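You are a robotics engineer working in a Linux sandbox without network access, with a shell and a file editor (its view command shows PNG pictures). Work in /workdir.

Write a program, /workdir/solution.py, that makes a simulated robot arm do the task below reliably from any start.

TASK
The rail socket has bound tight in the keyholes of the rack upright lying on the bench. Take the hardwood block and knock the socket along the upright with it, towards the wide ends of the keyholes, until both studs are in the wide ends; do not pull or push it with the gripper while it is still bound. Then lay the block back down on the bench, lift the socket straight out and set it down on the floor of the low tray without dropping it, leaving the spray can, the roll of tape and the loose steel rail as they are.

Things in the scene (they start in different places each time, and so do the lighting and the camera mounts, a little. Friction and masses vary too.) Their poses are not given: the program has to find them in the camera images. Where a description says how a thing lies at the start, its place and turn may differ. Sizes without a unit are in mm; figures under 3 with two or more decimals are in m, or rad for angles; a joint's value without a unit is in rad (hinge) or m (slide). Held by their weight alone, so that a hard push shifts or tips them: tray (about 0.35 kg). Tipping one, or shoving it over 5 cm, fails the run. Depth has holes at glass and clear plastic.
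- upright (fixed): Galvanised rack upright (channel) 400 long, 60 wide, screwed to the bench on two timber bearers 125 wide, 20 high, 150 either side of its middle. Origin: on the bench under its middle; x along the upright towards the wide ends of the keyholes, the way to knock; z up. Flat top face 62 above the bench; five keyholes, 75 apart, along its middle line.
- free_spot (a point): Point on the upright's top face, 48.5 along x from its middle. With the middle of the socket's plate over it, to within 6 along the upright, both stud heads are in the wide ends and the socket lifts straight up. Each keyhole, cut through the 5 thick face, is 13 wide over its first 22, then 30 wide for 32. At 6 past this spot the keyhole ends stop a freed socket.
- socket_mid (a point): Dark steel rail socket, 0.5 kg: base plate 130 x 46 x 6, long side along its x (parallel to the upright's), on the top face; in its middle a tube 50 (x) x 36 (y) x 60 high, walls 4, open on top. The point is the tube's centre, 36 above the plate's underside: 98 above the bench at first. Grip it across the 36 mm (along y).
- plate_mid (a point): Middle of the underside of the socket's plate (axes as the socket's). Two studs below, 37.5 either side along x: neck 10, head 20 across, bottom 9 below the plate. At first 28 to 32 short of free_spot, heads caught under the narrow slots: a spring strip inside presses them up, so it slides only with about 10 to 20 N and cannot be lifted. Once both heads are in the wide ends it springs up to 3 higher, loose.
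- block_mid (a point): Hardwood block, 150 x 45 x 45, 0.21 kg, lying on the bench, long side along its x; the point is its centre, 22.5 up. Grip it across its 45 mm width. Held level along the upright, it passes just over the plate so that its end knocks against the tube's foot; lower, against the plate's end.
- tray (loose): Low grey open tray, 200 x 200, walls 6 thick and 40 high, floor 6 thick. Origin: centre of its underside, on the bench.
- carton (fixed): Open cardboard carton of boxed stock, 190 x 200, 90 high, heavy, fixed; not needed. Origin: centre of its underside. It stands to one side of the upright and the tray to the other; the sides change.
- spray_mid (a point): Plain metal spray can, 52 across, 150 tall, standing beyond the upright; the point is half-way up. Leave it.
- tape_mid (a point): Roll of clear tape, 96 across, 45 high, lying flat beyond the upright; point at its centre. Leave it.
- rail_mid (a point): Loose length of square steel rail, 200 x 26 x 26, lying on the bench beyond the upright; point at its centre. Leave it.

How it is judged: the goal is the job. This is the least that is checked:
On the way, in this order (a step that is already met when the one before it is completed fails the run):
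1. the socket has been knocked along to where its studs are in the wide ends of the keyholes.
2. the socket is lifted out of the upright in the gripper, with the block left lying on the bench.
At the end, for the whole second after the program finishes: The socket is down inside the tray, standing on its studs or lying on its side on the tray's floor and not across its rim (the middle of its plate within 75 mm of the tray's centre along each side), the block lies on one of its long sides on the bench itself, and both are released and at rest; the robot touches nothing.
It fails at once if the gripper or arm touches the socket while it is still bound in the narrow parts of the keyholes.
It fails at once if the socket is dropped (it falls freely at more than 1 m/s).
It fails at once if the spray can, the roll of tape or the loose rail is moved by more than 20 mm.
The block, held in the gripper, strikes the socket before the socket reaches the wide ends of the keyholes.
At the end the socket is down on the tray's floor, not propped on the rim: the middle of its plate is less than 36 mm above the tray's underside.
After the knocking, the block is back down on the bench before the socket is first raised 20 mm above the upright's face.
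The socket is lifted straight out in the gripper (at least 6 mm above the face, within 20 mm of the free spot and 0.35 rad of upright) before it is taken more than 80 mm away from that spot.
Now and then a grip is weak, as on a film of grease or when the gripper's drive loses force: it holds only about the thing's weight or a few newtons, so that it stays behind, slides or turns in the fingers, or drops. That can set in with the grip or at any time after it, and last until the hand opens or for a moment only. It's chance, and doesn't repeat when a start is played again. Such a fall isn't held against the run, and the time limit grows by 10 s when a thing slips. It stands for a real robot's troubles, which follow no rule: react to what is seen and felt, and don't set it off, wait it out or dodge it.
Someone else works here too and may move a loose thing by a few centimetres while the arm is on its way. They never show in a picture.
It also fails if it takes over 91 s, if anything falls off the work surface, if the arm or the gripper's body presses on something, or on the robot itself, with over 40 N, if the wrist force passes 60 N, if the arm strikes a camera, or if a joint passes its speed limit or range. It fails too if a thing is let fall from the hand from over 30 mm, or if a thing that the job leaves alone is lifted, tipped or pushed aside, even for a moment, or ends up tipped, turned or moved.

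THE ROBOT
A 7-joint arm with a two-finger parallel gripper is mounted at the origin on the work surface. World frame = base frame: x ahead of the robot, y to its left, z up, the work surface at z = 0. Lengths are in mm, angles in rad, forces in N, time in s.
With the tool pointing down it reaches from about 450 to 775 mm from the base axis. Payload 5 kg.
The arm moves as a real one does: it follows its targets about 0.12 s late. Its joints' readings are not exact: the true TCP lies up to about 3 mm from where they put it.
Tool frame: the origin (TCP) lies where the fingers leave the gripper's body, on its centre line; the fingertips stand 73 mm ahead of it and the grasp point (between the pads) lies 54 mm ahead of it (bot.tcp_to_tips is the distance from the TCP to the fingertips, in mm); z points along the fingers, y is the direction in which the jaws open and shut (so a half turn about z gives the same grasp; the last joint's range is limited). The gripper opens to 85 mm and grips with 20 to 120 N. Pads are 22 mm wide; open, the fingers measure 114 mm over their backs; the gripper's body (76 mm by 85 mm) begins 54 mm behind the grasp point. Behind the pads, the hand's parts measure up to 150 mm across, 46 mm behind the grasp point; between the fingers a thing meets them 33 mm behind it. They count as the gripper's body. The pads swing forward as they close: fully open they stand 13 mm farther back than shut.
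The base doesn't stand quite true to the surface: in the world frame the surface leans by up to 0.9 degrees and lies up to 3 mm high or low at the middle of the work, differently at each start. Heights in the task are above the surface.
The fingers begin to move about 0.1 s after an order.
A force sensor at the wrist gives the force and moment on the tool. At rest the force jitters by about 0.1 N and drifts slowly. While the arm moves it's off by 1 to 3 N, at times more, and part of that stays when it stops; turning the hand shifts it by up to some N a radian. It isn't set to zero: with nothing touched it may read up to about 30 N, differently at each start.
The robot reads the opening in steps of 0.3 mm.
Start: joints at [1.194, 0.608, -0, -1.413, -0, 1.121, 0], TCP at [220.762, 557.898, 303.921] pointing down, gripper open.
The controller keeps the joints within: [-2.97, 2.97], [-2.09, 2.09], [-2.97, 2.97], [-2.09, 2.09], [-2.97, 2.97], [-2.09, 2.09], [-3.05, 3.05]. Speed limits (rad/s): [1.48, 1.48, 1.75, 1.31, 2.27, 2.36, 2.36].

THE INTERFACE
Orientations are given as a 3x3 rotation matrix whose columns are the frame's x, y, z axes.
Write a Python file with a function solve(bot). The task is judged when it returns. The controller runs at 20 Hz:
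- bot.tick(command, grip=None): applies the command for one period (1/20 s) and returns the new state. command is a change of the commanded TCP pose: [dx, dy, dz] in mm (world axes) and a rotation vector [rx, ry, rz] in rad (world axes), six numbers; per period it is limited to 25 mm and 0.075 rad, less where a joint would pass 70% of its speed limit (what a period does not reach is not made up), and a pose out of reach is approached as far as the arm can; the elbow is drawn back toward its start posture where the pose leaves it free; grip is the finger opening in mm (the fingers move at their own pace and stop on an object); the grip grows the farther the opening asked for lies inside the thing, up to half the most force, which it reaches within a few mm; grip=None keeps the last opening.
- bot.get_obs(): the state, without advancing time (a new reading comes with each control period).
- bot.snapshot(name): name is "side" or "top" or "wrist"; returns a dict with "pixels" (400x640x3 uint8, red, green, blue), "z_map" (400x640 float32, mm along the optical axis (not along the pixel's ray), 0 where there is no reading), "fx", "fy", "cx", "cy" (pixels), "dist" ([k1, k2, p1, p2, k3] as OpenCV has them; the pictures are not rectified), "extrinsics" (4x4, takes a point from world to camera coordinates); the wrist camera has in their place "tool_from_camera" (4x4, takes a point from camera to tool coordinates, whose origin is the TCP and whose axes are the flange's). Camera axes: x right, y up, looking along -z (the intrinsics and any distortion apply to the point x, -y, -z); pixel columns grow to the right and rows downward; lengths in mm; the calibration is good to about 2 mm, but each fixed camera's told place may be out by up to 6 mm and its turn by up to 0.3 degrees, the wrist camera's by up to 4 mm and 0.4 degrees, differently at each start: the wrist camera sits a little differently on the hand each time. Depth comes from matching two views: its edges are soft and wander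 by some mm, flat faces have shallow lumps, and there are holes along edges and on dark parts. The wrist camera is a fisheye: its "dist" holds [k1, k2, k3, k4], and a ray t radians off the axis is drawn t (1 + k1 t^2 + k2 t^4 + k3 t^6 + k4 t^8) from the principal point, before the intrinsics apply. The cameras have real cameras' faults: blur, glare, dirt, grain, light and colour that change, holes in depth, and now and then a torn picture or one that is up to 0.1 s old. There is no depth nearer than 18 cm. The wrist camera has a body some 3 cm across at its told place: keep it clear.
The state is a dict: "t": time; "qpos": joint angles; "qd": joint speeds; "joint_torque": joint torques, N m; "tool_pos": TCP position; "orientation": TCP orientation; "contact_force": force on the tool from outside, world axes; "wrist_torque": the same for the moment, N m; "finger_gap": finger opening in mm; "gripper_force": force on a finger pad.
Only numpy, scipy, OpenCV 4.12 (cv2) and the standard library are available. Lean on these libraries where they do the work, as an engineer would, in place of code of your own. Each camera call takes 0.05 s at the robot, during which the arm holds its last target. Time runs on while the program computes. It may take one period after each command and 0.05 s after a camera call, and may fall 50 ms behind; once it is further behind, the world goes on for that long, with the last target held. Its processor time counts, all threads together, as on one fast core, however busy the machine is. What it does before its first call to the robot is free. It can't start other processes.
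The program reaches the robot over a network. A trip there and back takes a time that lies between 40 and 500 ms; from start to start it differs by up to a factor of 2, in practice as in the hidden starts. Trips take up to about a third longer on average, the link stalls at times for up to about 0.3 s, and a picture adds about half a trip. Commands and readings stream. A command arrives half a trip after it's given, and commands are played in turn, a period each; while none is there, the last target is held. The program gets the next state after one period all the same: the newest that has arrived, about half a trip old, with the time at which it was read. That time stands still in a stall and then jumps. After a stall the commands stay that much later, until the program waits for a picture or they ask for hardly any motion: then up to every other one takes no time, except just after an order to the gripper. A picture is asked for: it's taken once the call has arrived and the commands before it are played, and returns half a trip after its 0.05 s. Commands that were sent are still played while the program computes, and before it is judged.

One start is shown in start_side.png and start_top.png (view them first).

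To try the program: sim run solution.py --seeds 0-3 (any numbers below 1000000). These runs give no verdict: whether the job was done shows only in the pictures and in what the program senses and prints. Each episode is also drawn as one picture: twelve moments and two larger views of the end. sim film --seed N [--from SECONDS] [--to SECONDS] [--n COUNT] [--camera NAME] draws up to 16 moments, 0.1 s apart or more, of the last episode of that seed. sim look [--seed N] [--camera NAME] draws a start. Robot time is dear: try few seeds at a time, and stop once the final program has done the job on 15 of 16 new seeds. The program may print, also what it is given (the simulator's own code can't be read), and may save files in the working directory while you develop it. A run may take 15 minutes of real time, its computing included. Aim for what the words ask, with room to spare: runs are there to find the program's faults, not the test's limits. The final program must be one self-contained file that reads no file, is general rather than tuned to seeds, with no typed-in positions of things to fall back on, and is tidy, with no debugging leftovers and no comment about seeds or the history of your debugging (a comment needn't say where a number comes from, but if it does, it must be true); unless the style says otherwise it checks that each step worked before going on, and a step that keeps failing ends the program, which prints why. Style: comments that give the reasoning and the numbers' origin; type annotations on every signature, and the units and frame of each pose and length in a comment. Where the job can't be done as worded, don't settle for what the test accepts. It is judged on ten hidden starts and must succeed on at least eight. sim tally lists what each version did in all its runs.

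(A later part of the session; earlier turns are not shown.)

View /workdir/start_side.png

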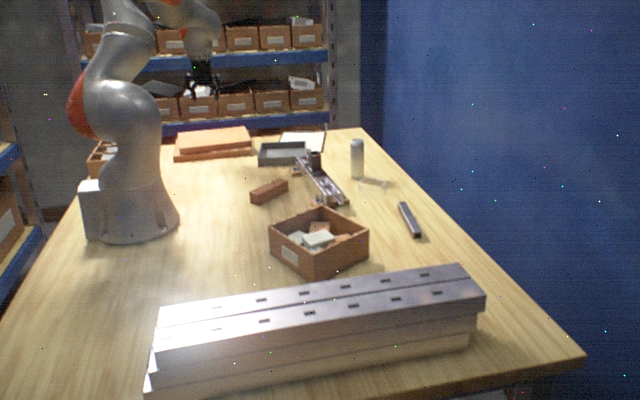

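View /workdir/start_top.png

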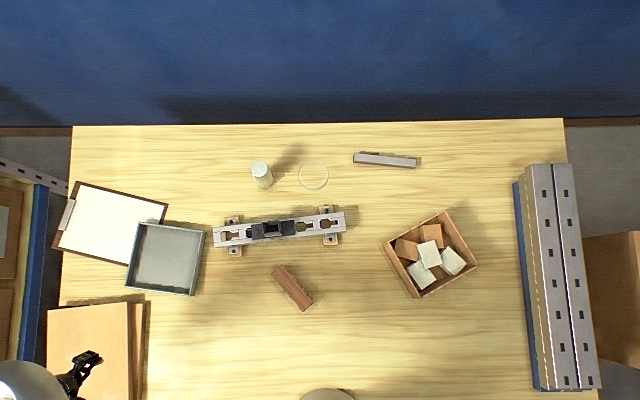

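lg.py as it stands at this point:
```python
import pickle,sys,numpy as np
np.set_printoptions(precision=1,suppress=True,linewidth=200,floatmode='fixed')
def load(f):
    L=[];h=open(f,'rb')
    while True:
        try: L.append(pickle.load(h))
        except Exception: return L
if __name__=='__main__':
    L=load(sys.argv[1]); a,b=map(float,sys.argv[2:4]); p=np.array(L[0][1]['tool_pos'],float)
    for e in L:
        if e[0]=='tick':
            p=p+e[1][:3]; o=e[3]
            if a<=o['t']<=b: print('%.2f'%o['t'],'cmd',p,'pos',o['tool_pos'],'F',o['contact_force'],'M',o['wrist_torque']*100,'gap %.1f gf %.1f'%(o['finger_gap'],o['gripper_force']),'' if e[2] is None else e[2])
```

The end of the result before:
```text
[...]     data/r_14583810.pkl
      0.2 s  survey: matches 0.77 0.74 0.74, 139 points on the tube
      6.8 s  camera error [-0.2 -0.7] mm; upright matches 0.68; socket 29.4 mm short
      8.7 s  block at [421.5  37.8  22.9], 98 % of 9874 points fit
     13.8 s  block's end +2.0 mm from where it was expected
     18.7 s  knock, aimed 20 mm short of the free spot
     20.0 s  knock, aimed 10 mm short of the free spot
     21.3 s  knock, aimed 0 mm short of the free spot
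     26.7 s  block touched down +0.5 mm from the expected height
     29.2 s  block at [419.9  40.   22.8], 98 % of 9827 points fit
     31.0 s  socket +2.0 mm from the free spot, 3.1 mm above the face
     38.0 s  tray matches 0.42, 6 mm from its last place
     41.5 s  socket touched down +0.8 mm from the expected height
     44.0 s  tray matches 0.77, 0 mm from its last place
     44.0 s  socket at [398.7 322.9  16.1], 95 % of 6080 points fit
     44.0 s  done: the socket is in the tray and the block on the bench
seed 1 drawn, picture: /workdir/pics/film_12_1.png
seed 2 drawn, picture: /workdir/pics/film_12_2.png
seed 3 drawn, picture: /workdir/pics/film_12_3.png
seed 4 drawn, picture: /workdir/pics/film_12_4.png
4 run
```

```bash
cd /workdir; python3 lg.py data/r_14583812.pkl 12.2 14.2 | cut -c1-200; echo;  python3 lg.py data/r_14583809.pkl 15.5 19.0 | cut -c1-200|awk 'NR%2'; echo; python3 lg.py data/r_14583809.pkl 22 28.7 | cut -c1-200 |awk 'NR%2'
```

```text
12.22 cmd [495.8 -17.7  87.4] pos [496.1 -17.6 104.9] F [ -3.9 -11.3  -4.2] M [ -2.3   8.2 -20.4] gap 81.1 gf 0.0 
12.28 cmd [495.8 -17.7  85.3] pos [496.0 -17.6 100.7] F [ -3.4 -11.5  -5.7] M [ -1.9   7.8 -20.5] gap 81.1 gf 0.0 
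12.32 cmd [495.8 -17.7  84.0] pos [496.0 -17.6  96.9] F [ -2.8 -12.6  -6.2] M [ -1.7   9.0 -21.0] gap 81.1 gf 0.0 
12.38 cmd [495.8 -17.7  83.3] pos [495.9 -17.7  93.3] F [ -3.7 -12.6  -6.0] M [ -2.1   8.8 -20.5] gap 81.1 gf 0.0 
12.43 cmd [495.8 -17.7  83.3] pos [495.8 -17.7  90.2] F [ -3.7 -12.4  -5.1] M [ -1.7   7.7 -19.8] gap 81.1 gf 0.0 
12.47 cmd [495.8 -17.7  83.3] pos [495.8 -17.7  87.6] F [ -3.9 -12.0  -5.9] M [ -1.6   8.8 -20.4] gap 81.1 gf 0.0 
12.53 cmd [495.8 -17.7  83.3] pos [495.8 -17.7  85.7] F [ -3.8 -12.0  -5.3] M [ -2.0   8.8 -20.2] gap 81.1 gf 0.0 
12.57 cmd [495.8 -17.7  83.3] pos [495.7 -17.7  84.4] F [ -3.4 -11.8  -5.5] M [ -1.6   8.8 -20.5] gap 81.1 gf 0.0 
12.62 cmd [495.8 -17.7  83.3] pos [495.7 -17.7  83.7] F [ -3.6 -11.8  -5.5] M [ -1.8   8.0 -20.1] gap 81.1 gf 0.0 
12.68 cmd [495.8 -17.7  83.3] pos [495.7 -17.7  83.5] F [ -3.5 -11.6  -5.0] M [ -2.0   7.3 -20.0] gap 81.1 gf 0.0 33.0
12.72 cmd [495.8 -17.7  83.3] pos [495.8 -17.7  83.3] F [ -3.7 -11.9  -5.2] M [ -1.6   8.6 -20.3] gap 81.1 gf 0.0 
12.77 cmd [495.8 -17.7  83.3] pos [495.8 -17.7  83.3] F [ -3.8 -11.9  -5.0] M [ -1.0   8.7 -19.7] gap 81.1 gf 0.0 
12.82 cmd [495.8 -17.7  83.3] pos [495.8 -17.7  83.3] F [ -3.8 -11.6  -5.1] M [ -2.5   8.6 -20.3] gap 81.1 gf 0.0 
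12.88 cmd [495.8 -17.7  83.3] pos [495.8 -17.7  83.3] F [ -3.5 -11.6  -5.4] M [ -2.0   8.0 -19.7] gap 79.7 gf 0.0 
12.93 cmd [495.8 -17.7  83.3] pos [495.8 -17.7  83.3] F [ -3.7 -11.9  -5.2] M [ -2.1   8.1 -20.5] gap 73.2 gf 0.0 
12.97 cmd [495.8 -17.7  83.3] pos [495.8 -17.7  83.3] F [ -3.7 -11.7  -5.2] M [ -1.6   8.5 -20.1] gap 67.3 gf 0.0 
13.03 cmd [495.8 -17.7  83.3] pos [495.8 -17.7  83.3] F [ -3.8 -11.7  -5.2] M [ -1.3   8.3 -20.6] gap 59.0 gf 0.0 
13.07 cmd [495.8 -17.7  83.3] pos [495.8 -17.7  83.3] F [ -3.8 -11.6  -5.1] M [ -1.1   8.2 -20.0] gap 51.3 gf 0.0 
13.12 cmd [495.8 -17.7  83.3] pos [495.8 -17.7  83.3] F [-12.6 -13.3  47.1] M [ 57.5 200.1 -31.7] gap 44.5 gf 54.4 
13.18 cmd [495.8 -17.7  83.3] pos [495.9 -17.7  83.5] F [ -5.6 -11.9   5.5] M [ 20.3  50.1 -19.1] gap 44.3 gf 60.6 
13.22 cmd [495.8 -17.7  83.3] pos [495.9 -17.7  83.5] F [ -5.7 -12.2   6.9] M [ 18.3  48.5 -20.0] gap 44.3 gf 60.6 
13.28 cmd [495.8 -17.7  85.9] pos [495.9 -17.7  83.5] F [ -5.8 -12.2   6.9] M [ 18.7  48.3 -19.6] gap 44.3 gf 60.6 
13.32 cmd [495.9 -17.7  91.1] pos [495.9 -17.7  83.5] F [ -4.5 -12.2   1.2] M [  9.0  24.1 -29.1] gap 44.3 gf 61.5 
13.38 cmd [495.9 -17.7  99.0] pos [495.9 -17.7  83.4] F [ -2.6 -11.5  -4.8] M [  7.3  -6.2 -21.5] gap 44.5 gf 45.1 
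13.43 cmd [496.1 -17.7 109.5] pos [495.8 -17.7  83.6] F [ -3.4 -12.1  -8.1] M [  0.8   3.3 -21.4] gap 44.8 gf 16.9 
13.47 cmd [496.2 -17.7 122.5] pos [495.7 -17.7  84.9] F [ -4.1 -12.0  -8.2] M [  8.4   6.1 -20.3] gap 44.8 gf 14.3 
13.53 cmd [496.4 -17.7 138.3] pos [495.7 -17.7  88.3] F [ -3.5 -12.0  -9.7] M [  6.9   7.4 -21.4] gap 44.8 gf 12.7 
13.57 cmd [496.5 -17.6 154.0] pos [495.7 -17.6  94.1] F [ -3.8 -12.4  -8.4] M [  6.0   9.1 -21.9] gap 44.8 gf 10.4 
13.62 cmd [496.7 -17.6 167.1] pos [495.8 -17.7 102.4] F [ -3.1 -12.4  -8.4] M [  2.4   8.7 -21.2] gap 44.8 gf 7.9 
13.68 cmd [496.8 -17.6 177.5] pos [496.0 -17.7 113.3] F [ -3.4 -13.5  -8.8] M [-13.8  11.5 -20.5] gap 44.5 gf 8.0 
13.72 cmd [496.9 -17.6 185.4] pos [496.3 -17.7 126.6] F [ -3.3 -12.7  -7.9] M [ -0.4   9.4 -20.2] gap 38.9 gf 0.0 
13.78 cmd [496.9 -17.6 185.4] pos [496.6 -17.6 141.0] F [ -2.9 -13.0  -4.6] M [ -2.2   8.7 -21.1] gap 33.3 gf 0.0 81.0
13.82 cmd [496.9 -17.6 187.8] pos [496.9 -17.6 154.8] F [ -1.8 -12.6  -6.3] M [ -1.1   8.7 -20.8] gap 33.0 gf 0.0 
13.87 cmd [496.9 -17.6 192.6] pos [497.1 -17.6 165.1] F [ -2.5 -12.3  -4.2] M [ -0.9   8.9 -20.6] gap 33.0 gf 0.0 
13.93 cmd [497.0 -17.6 199.8] pos [497.2 -17.6 176.3] F [ -3.4 -11.8  -1.6] M [ -1.4   9.0 -20.1] gap 33.0 gf 0.0 
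13.97 cmd [497.1 -17.6 209.4] pos [497.3 -17.6 181.1] F [ -3.7 -11.4  -3.7] M [ -1.1   8.7 -19.8] gap 33.6 gf 0.0 
14.03 cmd [497.2 -17.6 219.0] pos [497.1 -17.6 185.4] F [ -3.8 -12.4  -6.4] M [  0.1   9.5 -20.4] gap 41.3 gf 0.0 
14.07 cmd [497.3 -17.6 228.6] pos [496.9 -17.6 189.4] F [ -3.3 -12.0  -6.9] M [ -1.0   9.4 -20.9] gap 48.7 gf 0.0 
14.12 cmd [497.4 -17.5 235.8] pos [496.9 -17.6 195.1] F [ -3.3 -12.0  -7.4] M [ -1.6   8.6 -20.6] gap 56.1 gf 0.0 
14.18 cmd [497.4 -17.5 240.6] pos [497.0 -17.6 202.6] F [ -2.4 -11.8  -4.7] M [ -2.1   9.7 -20.9] gap 63.4 gf 0.0 

15.53 cmd [531.2 -49.6 195.5] pos [531.1 -49.6 195.4] F [ 5.1 -2.7 -1.9] M [-3.5 -4.4  4.1] gap 44.3 gf 61.0 44.88
15.63 cmd [531.2 -49.6 195.5] pos [531.1 -49.6 195.4] F [ 5.0 -2.5 -1.7] M [-3.4 -4.4  4.0] gap 44.3 gf 61.0 
15.73 cmd [531.2 -49.6 195.5] pos [531.1 -49.6 195.5] F [ 5.0 -2.6 -1.9] M [-4.0 -4.9  4.1] gap 44.8 gf 20.5 
15.83 cmd [531.2 -49.6 195.5] pos [531.1 -49.6 195.5] F [ 5.2 -2.6 -2.0] M [-3.0 -4.4  4.5] gap 44.8 gf 17.5 
15.93 cmd [531.2 -49.6 195.5] pos [531.1 -49.6 195.5] F [ 4.8 -2.5 -1.7] M [-3.6 -4.7  4.4] gap 44.8 gf 17.5 
16.03 cmd [531.2 -49.6 195.5] pos [531.1 -49.6 195.5] F [ 4.9 -2.5 -1.9] M [-3.6 -4.3  4.3] gap 44.8 gf 17.5 
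16.13 cmd [531.2 -49.6 195.5] pos [531.1 -49.6 195.5] F [ 5.2 -2.5 -1.8] M [-3.5 -4.4  3.7] gap 44.8 gf 17.5 
16.23 cmd [531.2 -49.6 195.5] pos [531.1 -49.6 195.5] F [ 5.2 -2.6 -1.8] M [-3.8 -4.4  4.5] gap 44.8 gf 17.5 
16.34 cmd [531.2 -49.6 195.5] pos [531.1 -49.6 195.5] F [ 4.9 -2.5 -1.9] M [-4.2 -4.9  4.3] gap 44.8 gf 17.5 
16.43 cmd [531.2 -49.6 195.5] pos [531.1 -49.6 195.5] F [ 4.8 -2.4 -1.7] M [-3.7 -4.2  4.5] gap 44.8 gf 17.5 
16.53 cmd [531.2 -49.6 195.5] pos [531.1 -49.6 195.5] F [ 5.0 -2.5 -1.9] M [-3.7 -4.3  4.3] gap 44.8 gf 17.5 
16.62 cmd [531.2 -49.6 195.5] pos [531.1 -49.6 195.5] F [ 5.1 -2.6 -1.8] M [-3.7 -4.5  4.2] gap 44.8 gf 17.5 
16.73 cmd [531.2 -49.6 195.5] pos [531.1 -49.6 195.5] F [ 4.9 -2.5 -2.0] M [-3.8 -4.6  4.4] gap 44.8 gf 17.5 
16.83 cmd [531.2 -49.6 195.5] pos [531.1 -49.6 195.5] F [ 5.0 -2.5 -1.9] M [-3.4 -4.3  4.5] gap 44.8 gf 17.5 44.94
16.93 cmd [531.2 -49.6 195.5] pos [531.1 -49.6 195.5] F [ 5.0 -2.4 -1.9] M [-3.6 -4.5  4.0] gap 44.8 gf 17.5 
17.03 cmd [531.2 -49.6 195.5] pos [531.1 -49.6 195.5] F [ 5.0 -2.4 -1.8] M [-3.5 -4.2  4.8] gap 45.1 gf 15.1 
17.14 cmd [531.2 -49.6 194.6] pos [531.1 -49.6 195.5] F [ 4.9 -2.3 -2.1] M [-4.2 -4.9  4.2] gap 45.1 gf 14.9 
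17.24 cmd [531.2 -49.6 192.3] pos [531.1 -49.6 195.4] F [ 5.0 -2.7 -1.8] M [-3.9 -4.7  4.7] gap 45.1 gf 14.9 
17.33 cmd [531.3 -49.6 188.9] pos [531.1 -49.6 194.6] F [ 4.9 -2.7 -1.7] M [-3.7 -4.4  4.1] gap 45.1 gf 14.9 
17.43 cmd [531.3 -49.5 185.0] pos [531.2 -49.6 192.7] F [ 4.4 -2.4 -1.6] M [-3.4 -4.2  4.1] gap 45.1 gf 14.9 
17.53 cmd [531.4 -49.5 181.2] pos [531.2 -49.6 189.6] F [ 4.6 -2.7 -2.0] M [-4.0 -4.7  4.1] gap 45.1 gf 14.9 
17.63 cmd [531.5 -49.5 177.4] pos [531.3 -49.5 186.0] F [ 5.0 -2.6 -1.5] M [-3.9 -4.9  4.3] gap 45.1 gf 14.9 
17.73 cmd [531.5 -49.5 173.6] pos [531.3 -49.5 182.2] F [ 5.4 -2.0 -1.5] M [-3.6 -4.6  4.6] gap 45.1 gf 14.9 
17.83 cmd [531.6 -49.5 169.8] pos [531.4 -49.5 178.4] F [ 4.6 -1.5 -1.5] M [-3.6 -4.1  4.3] gap 45.1 gf 14.9 
17.93 cmd [531.6 -49.5 166.0] pos [531.5 -49.5 174.6] F [ 5.0 -2.1 -1.7] M [-3.0 -3.5  4.3] gap 45.1 gf 14.9 
18.03 cmd [531.7 -49.4 162.2] pos [531.5 -49.5 170.8] F [ 4.8 -3.0 -1.1] M [-3.9 -4.5  4.1] gap 45.1 gf 14.9 
18.13 cmd [531.8 -49.4 158.7] pos [531.6 -49.5 166.9] F [ 5.1 -3.1 -1.0] M [-3.7 -4.6  4.4] gap 45.1 gf 14.9 
18.24 cmd [531.8 -49.4 156.5] pos [531.7 -49.5 162.8] F [ 5.8 -2.3 -1.6] M [-4.9 -4.7  4.5] gap 45.1 gf 14.9 
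18.33 cmd [531.8 -49.4 155.5] pos [531.7 -49.4 159.6] F [ 5.0 -1.6 -1.1] M [-3.7 -4.8  4.1] gap 45.1 gf 14.9 
18.43 cmd [531.8 -49.4 155.5] pos [531.7 -49.4 157.1] F [ 4.8 -2.3 -1.5] M [-2.6 -3.8  4.4] gap 45.1 gf 14.9 
18.53 cmd [531.8 -49.4 155.5] pos [531.7 -49.4 155.9] F [ 5.3 -2.4 -1.9] M [-4.0 -3.6  3.9] gap 45.1 gf 14.9 
18.63 cmd [531.8 -49.4 155.5] pos [531.8 -49.4 155.5] F [ 5.1 -2.5 -1.7] M [-3.6 -4.8  4.2] gap 45.1 gf 14.9 
18.73 cmd [531.8 -49.4 155.5] pos [531.8 -49.4 155.5] F [ 5.1 -2.2 -1.5] M [-4.0 -4.5  4.7] gap 45.1 gf 14.9 
18.83 cmd [531.8 -49.4 155.5] pos [531.8 -49.4 155.5] F [ 5.3 -2.3 -1.8] M [-3.9 -4.7  4.0] gap 44.3 gf 61.6 
18.93 cmd [531.2 -37.6 155.6] pos [531.8 -49.4 155.5] F [ 4.9 -2.5 -1.7] M [-4.2 -4.3  4.6] gap 44.3 gf 61.6 

22.02 cmd [530.2 -17.7 155.6] pos [529.8 -10.6 155.6] F [ 4.8 -2.7 -2.3] M [-7.0 -5.2  4.7] gap 44.3 gf 62.0 
22.12 cmd [530.2 -17.7 155.6] pos [530.1 -16.0 155.6] F [ 5.1 -4.1 -2.1] M [-10.7  -4.5   3.8] gap 44.3 gf 62.0 
22.24 cmd [530.2 -17.8 157.6] pos [530.2 -17.6 155.6] F [ 4.8 -2.4 -1.6] M [-5.0 -4.8  4.3] gap 44.3 gf 62.0 
22.33 cmd [530.0 -17.8 167.6] pos [530.2 -17.7 155.6] F [ 4.8 -2.0 -1.7] M [-4.2 -5.4  4.6] gap 44.3 gf 62.0 
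22.43 cmd [529.8 -17.8 179.6] pos [530.1 -17.7 157.2] F [ 4.8 -2.3 -2.5] M [-3.2 -3.5  4.5] gap 44.3 gf 62.0 
22.54 cmd [529.7 -17.9 189.6] pos [529.9 -17.8 166.2] F [ 5.3 -2.3 -1.2] M [-3.5 -3.9  3.9] gap 44.3 gf 62.0 
22.63 cmd [528.6 -19.0 191.6] pos [529.8 -17.8 176.6] F [ 5.0 -2.2 -0.7] M [-3.5 -4.2  4.5] gap 44.3 gf 62.0 
22.73 cmd [523.5 -24.4 191.5] pos [529.8 -17.9 186.5] F [ 5.5 -1.8  0.5] M [-3.0 -5.4  4.3] gap 44.3 gf 62.0 
22.84 cmd [514.2 -34.1 191.3] pos [528.4 -19.1 190.7] F [ 5.8 -1.3 -1.5] M [ 3.5 -8.2  3.9] gap 44.3 gf 62.0 
22.93 cmd [501.9 -47.1 191.0] pos [524.4 -23.4 191.3] F [ 6.2 -1.7 -0.4] M [  2.5 -10.8   4.1] gap 44.3 gf 62.0 
23.02 cmd [489.6 -60.0 190.8] pos [517.0 -31.2 191.3] F [ 7.6 -1.0 -1.4] M [  3.0 -10.3   4.0] gap 44.3 gf 62.1 
23.13 cmd [477.2 -73.0 190.5] pos [504.9 -44.0 191.0] F [ 6.1 -2.2 -1.0] M [-2.0 -5.7  4.3] gap 44.3 gf 62.2 
23.24 cmd [464.9 -86.0 190.3] pos [491.8 -57.9 190.8] F [ 5.5 -1.7 -1.8] M [-3.5 -5.1  3.9] gap 44.3 gf 62.2 
23.32 cmd [452.6 -99.0 190.0] pos [481.5 -68.7 190.6] F [ 6.4 -3.3 -1.6] M [-3.7 -4.3  3.7] gap 44.3 gf 62.2 
23.44 cmd [ 440.3 -111.9  189.8] pos [467.2 -83.8 190.3] F [ 6.7 -1.1 -2.3] M [-3.1 -5.3  3.3] gap 44.3 gf 62.2 
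23.53 cmd [ 427.9 -124.9  189.5] pos [455.9 -95.7 190.0] F [ 6.7 -2.4 -1.4] M [-3.5 -4.5  3.1] gap 44.3 gf 62.2 
23.62 cmd [ 416.6 -136.8  189.3] pos [ 444.6 -107.6  189.8] F [ 6.9 -2.0 -1.3] M [-3.7 -5.4  3.1] gap 44.3 gf 62.2 
23.73 cmd [ 409.4 -144.3  189.1] pos [ 431.2 -121.7  189.5] F [ 6.3 -2.5 -1.2] M [-4.1 -4.4  2.5] gap 44.3 gf 62.2 
23.83 cmd [ 406.4 -147.6  189.0] pos [ 419.9 -133.6  189.3] F [ 6.2 -1.2 -1.8] M [-8.3 -0.9  2.9] gap 44.3 gf 62.2 
23.93 cmd [ 406.5 -147.6  182.1] pos [ 411.7 -142.0  189.1] F [ 6.0 -2.4 -0.6] M [-9.7 -0.4  2.9] gap 44.3 gf 62.2 
24.03 cmd [ 406.7 -147.5  166.1] pos [ 407.6 -146.3  188.6] F [ 6.2 -2.1 -0.4] M [-8.8 -0.3  3.1] gap 44.3 gf 62.2 
24.13 cmd [ 407.1 -147.4  143.1] pos [ 406.8 -147.4  183.0] F [ 5.4 -1.9  0.7] M [-4.5 -4.6  2.9] gap 44.3 gf 62.2 
24.23 cmd [ 407.4 -147.3  127.0] pos [ 407.0 -147.6  169.2] F [ 6.1 -1.8  1.1] M [-3.8 -5.6  1.9] gap 44.3 gf 62.2 
24.33 cmd [ 407.5 -147.3  120.1] pos [ 407.2 -147.5  149.1] F [ 6.7 -1.1 -3.7] M [-3.8 -6.6  2.3] gap 44.3 gf 62.2 
24.43 cmd [ 407.5 -147.3  120.1] pos [ 407.3 -147.4  131.9] F [ 5.0 -3.2 -2.5] M [-3.6 -6.7  1.9] gap 44.3 gf 62.2 
24.53 cmd [ 407.5 -147.3  120.1] pos [ 407.3 -147.3  122.9] F [ 5.9 -2.1 -2.8] M [-3.4 -5.4  2.1] gap 44.3 gf 62.2 
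24.64 cmd [ 407.5 -147.3  120.1] pos [ 407.4 -147.3  120.4] F [ 6.2 -2.4 -1.7] M [-3.9 -5.9  2.4] gap 44.3 gf 62.2 
24.73 cmd [ 407.5 -147.3  120.1] pos [ 407.4 -147.3  120.1] F [ 5.9 -2.1 -1.6] M [-3.6 -5.9  2.2] gap 44.3 gf 62.2 
24.83 cmd [ 407.5 -147.3  120.1] pos [ 407.5 -147.3  120.0] F [ 6.0 -2.1 -1.3] M [-3.0 -5.4  2.1] gap 44.3 gf 62.2 
24.93 cmd [ 407.5 -147.3  120.1] pos [ 407.5 -147.3  120.0] F [ 6.1 -2.1 -1.7] M [-3.5 -6.1  2.2] gap 44.8 gf 17.6 
25.03 cmd [ 407.5 -147.3  120.1] pos [ 407.5 -147.3  120.0] F [ 6.1 -2.0 -1.5] M [-3.2 -6.1  1.7] gap 44.8 gf 17.5 
25.13 cmd [ 407.5 -147.3  120.1] pos [ 407.5 -147.3  120.0] F [ 6.1 -1.9 -1.5] M [-3.3 -5.7  2.2] gap 44.8 gf 17.5 
25.23 cmd [ 407.5 -147.3  120.1] pos [ 407.5 -147.3  120.0] F [ 6.1 -1.8 -1.6] M [-3.4 -5.4  1.8] gap 44.8 gf 17.5 
25.33 cmd [ 407.5 -147.3  120.1] pos [ 407.5 -147.3  120.0] F [ 6.0 -2.0 -1.4] M [-3.8 -6.4  1.8] gap 44.8 gf 17.5 
25.43 cmd [ 407.5 -147.3  120.1] pos [ 407.5 -147.3  120.0] F [ 5.9 -2.0 -1.5] M [-3.9 -5.7  2.4] gap 44.8 gf 17.5 
25.53 cmd [ 407.5 -147.3  120.1] pos [ 407.5 -147.3  120.0] F [ 6.1 -2.1 -1.7] M [-3.6 -4.9  1.7] gap 44.8 gf 17.5 
25.63 cmd [ 407.5 -147.3  120.1] pos [ 407.5 -147.3  120.0] F [ 6.1 -2.1 -1.6] M [-3.1 -5.6  2.6] gap 44.8 gf 17.5 
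25.73 cmd [ 407.5 -147.3  120.1] pos [ 407.5 -147.3  120.0] F [ 5.8 -2.1 -1.6] M [-3.5 -5.7  1.8] gap 44.8 gf 17.5 
25.83 cmd [ 407.5 -147.3  120.1] pos [ 407.5 -147.3  120.0] F [ 5.9 -1.9 -1.4] M [-3.7 -4.9  1.8] gap 44.8 gf 17.5 
25.93 cmd [ 407.5 -147.3  120.1] pos [ 407.5 -147.3  120.0] F [ 6.1 -2.0 -1.4] M [-3.3 -5.9  2.3] gap 44.8 gf 17.5 
26.04 cmd [ 407.5 -147.3  120.1] pos [ 407.5 -147.3  120.0] F [ 6.0 -2.0 -1.6] M [-3.0 -6.0  2.2] gap 44.8 gf 17.5 
26.12 cmd [ 407.5 -147.3  120.1] pos [ 407.5 -147.3  120.0] F [ 5.9 -2.0 -1.5] M [-3.8 -5.2  1.8] gap 44.8 gf 17.5 
26.23 cmd [ 407.5 -147.3  119.7] pos [ 407.5 -147.3  120.0] F [ 6.1 -1.7 -1.5] M [-3.0 -5.7  2.2] gap 45.1 gf 14.9 
26.33 cmd [ 407.5 -147.3  118.2] pos [ 407.5 -147.3  120.0] F [ 6.0 -2.1 -1.5] M [-3.0 -5.6  2.2] gap 45.1 gf 14.9 
26.43 cmd [ 407.6 -147.3  115.3] pos [ 407.5 -147.3  119.7] F [ 6.3 -2.0 -1.0] M [-3.3 -6.3  2.5] gap 45.1 gf 14.9 
26.53 cmd [ 407.6 -147.3  111.5] pos [ 407.5 -147.3  118.4] F [ 5.9 -2.0 -1.3] M [-2.9 -5.9  2.8] gap 45.1 gf 14.9 
26.64 cmd [ 407.7 -147.3  107.7] pos [ 407.6 -147.3  115.6] F [ 6.1 -2.0 -1.3] M [-3.2 -6.1  2.2] gap 45.1 gf 14.9 
26.74 cmd [ 407.8 -147.2  103.9] pos [ 407.6 -147.3  112.1] F [ 6.0 -2.3 -1.5] M [-4.0 -5.4  1.9] gap 45.1 gf 14.9 
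26.83 cmd [ 407.8 -147.2  100.1] pos [ 407.7 -147.3  108.6] F [ 6.4 -1.7 -1.0] M [-3.8 -5.7  2.4] gap 45.1 gf 14.9 
26.94 cmd [ 407.9 -147.2   96.3] pos [ 407.7 -147.2  104.5] F [ 6.5 -1.7 -1.8] M [-3.3 -6.1  1.6] gap 45.1 gf 14.9 
27.02 cmd [ 408.0 -147.2   92.4] pos [ 407.8 -147.2  101.3] F [ 6.1 -2.7 -1.8] M [-3.3 -5.2  2.5] gap 45.1 gf 14.9 
27.13 cmd [ 408.0 -147.2   88.6] pos [ 407.9 -147.2   97.2] F [ 5.6 -2.4 -1.5] M [-3.3 -5.6  1.8] gap 45.1 gf 14.9 
27.23 cmd [ 408.1 -147.2   84.8] pos [ 407.9 -147.2   93.7] F [ 6.1 -1.8 -1.8] M [-3.9 -6.2  1.5] gap 45.1 gf 14.9 
27.33 cmd [ 408.1 -147.2   82.0] pos [ 408.0 -147.2   89.6] F [ 5.9 -2.1 -1.7] M [-3.6 -6.0  2.4] gap 45.1 gf 14.9 
27.43 cmd [ 408.2 -147.1   80.4] pos [ 408.0 -147.2   86.2] F [ 6.0 -2.0 -2.1] M [-3.6 -5.1  2.1] gap 45.1 gf 14.9 
27.53 cmd [ 408.2 -147.1   80.1] pos [ 408.1 -147.1   82.8] F [ 5.9 -2.2 -2.4] M [-2.6 -5.0  1.5] gap 45.1 gf 14.9 
27.63 cmd [ 408.2 -147.1   80.1] pos [ 408.1 -147.1   80.9] F [ 6.5 -2.4 -2.2] M [-3.6 -5.5  2.4] gap 45.1 gf 14.9 
27.73 cmd [ 408.2 -147.1   79.9] pos [ 408.1 -147.1   80.2] F [ 6.3 -2.5 -1.6] M [-4.0 -5.8  2.5] gap 45.1 gf 14.9 
27.83 cmd [ 408.2 -147.1   79.3] pos [ 408.1 -147.1   80.1] F [ 6.1 -2.5 -1.9] M [-3.5 -5.4  2.1] gap 45.1 gf 14.9 
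27.93 cmd [ 408.2 -147.1   78.5] pos [ 408.1 -147.1   79.9] F [ 6.5 -2.5 -1.7] M [-3.7 -6.0  1.6] gap 45.1 gf 14.9 
28.03 cmd [ 408.2 -147.1   77.8] pos [ 408.1 -147.1   79.4] F [ 5.9 -2.1 -1.8] M [-3.9 -5.9  2.7] gap 45.1 gf 14.9 
28.13 cmd [ 408.2 -147.1   77.0] pos [ 408.2 -147.1   78.7] F [ 6.1 -2.2 -1.9] M [-3.5 -5.4  1.4] gap 45.1 gf 14.9 
28.23 cmd [ 408.2 -147.1   76.2] pos [ 408.2 -147.1   77.9] F [ 6.1 -2.6 -2.0] M [-3.8 -6.3  1.8] gap 45.1 gf 14.9 
28.34 cmd [ 408.2 -147.1   75.4] pos [ 408.2 -147.1   77.1] F [ 5.9 -2.0 -1.2] M [-3.8 -6.1  2.4] gap 45.1 gf 14.9 
28.43 cmd [ 408.3 -147.1   74.7] pos [ 408.2 -147.1   76.4] F [ 6.4 -2.1 -1.5] M [-3.8 -6.2  1.7] gap 45.1 gf 14.9 
28.54 cmd [ 408.3 -147.1   74.3] pos [ 408.3 -147.0   75.8] F [ 2.1  2.2 30.7] M [ 94.4  79.0 -21.1] gap 45.1 gf 16.8 81.0
28.63 cmd [ 408.3 -147.1   74.3] pos [ 408.4 -147.1   75.2] F [ 1.6  1.8 30.3] M [ 66.3  67.5 -27.4] gap 45.1 gf 16.9
```

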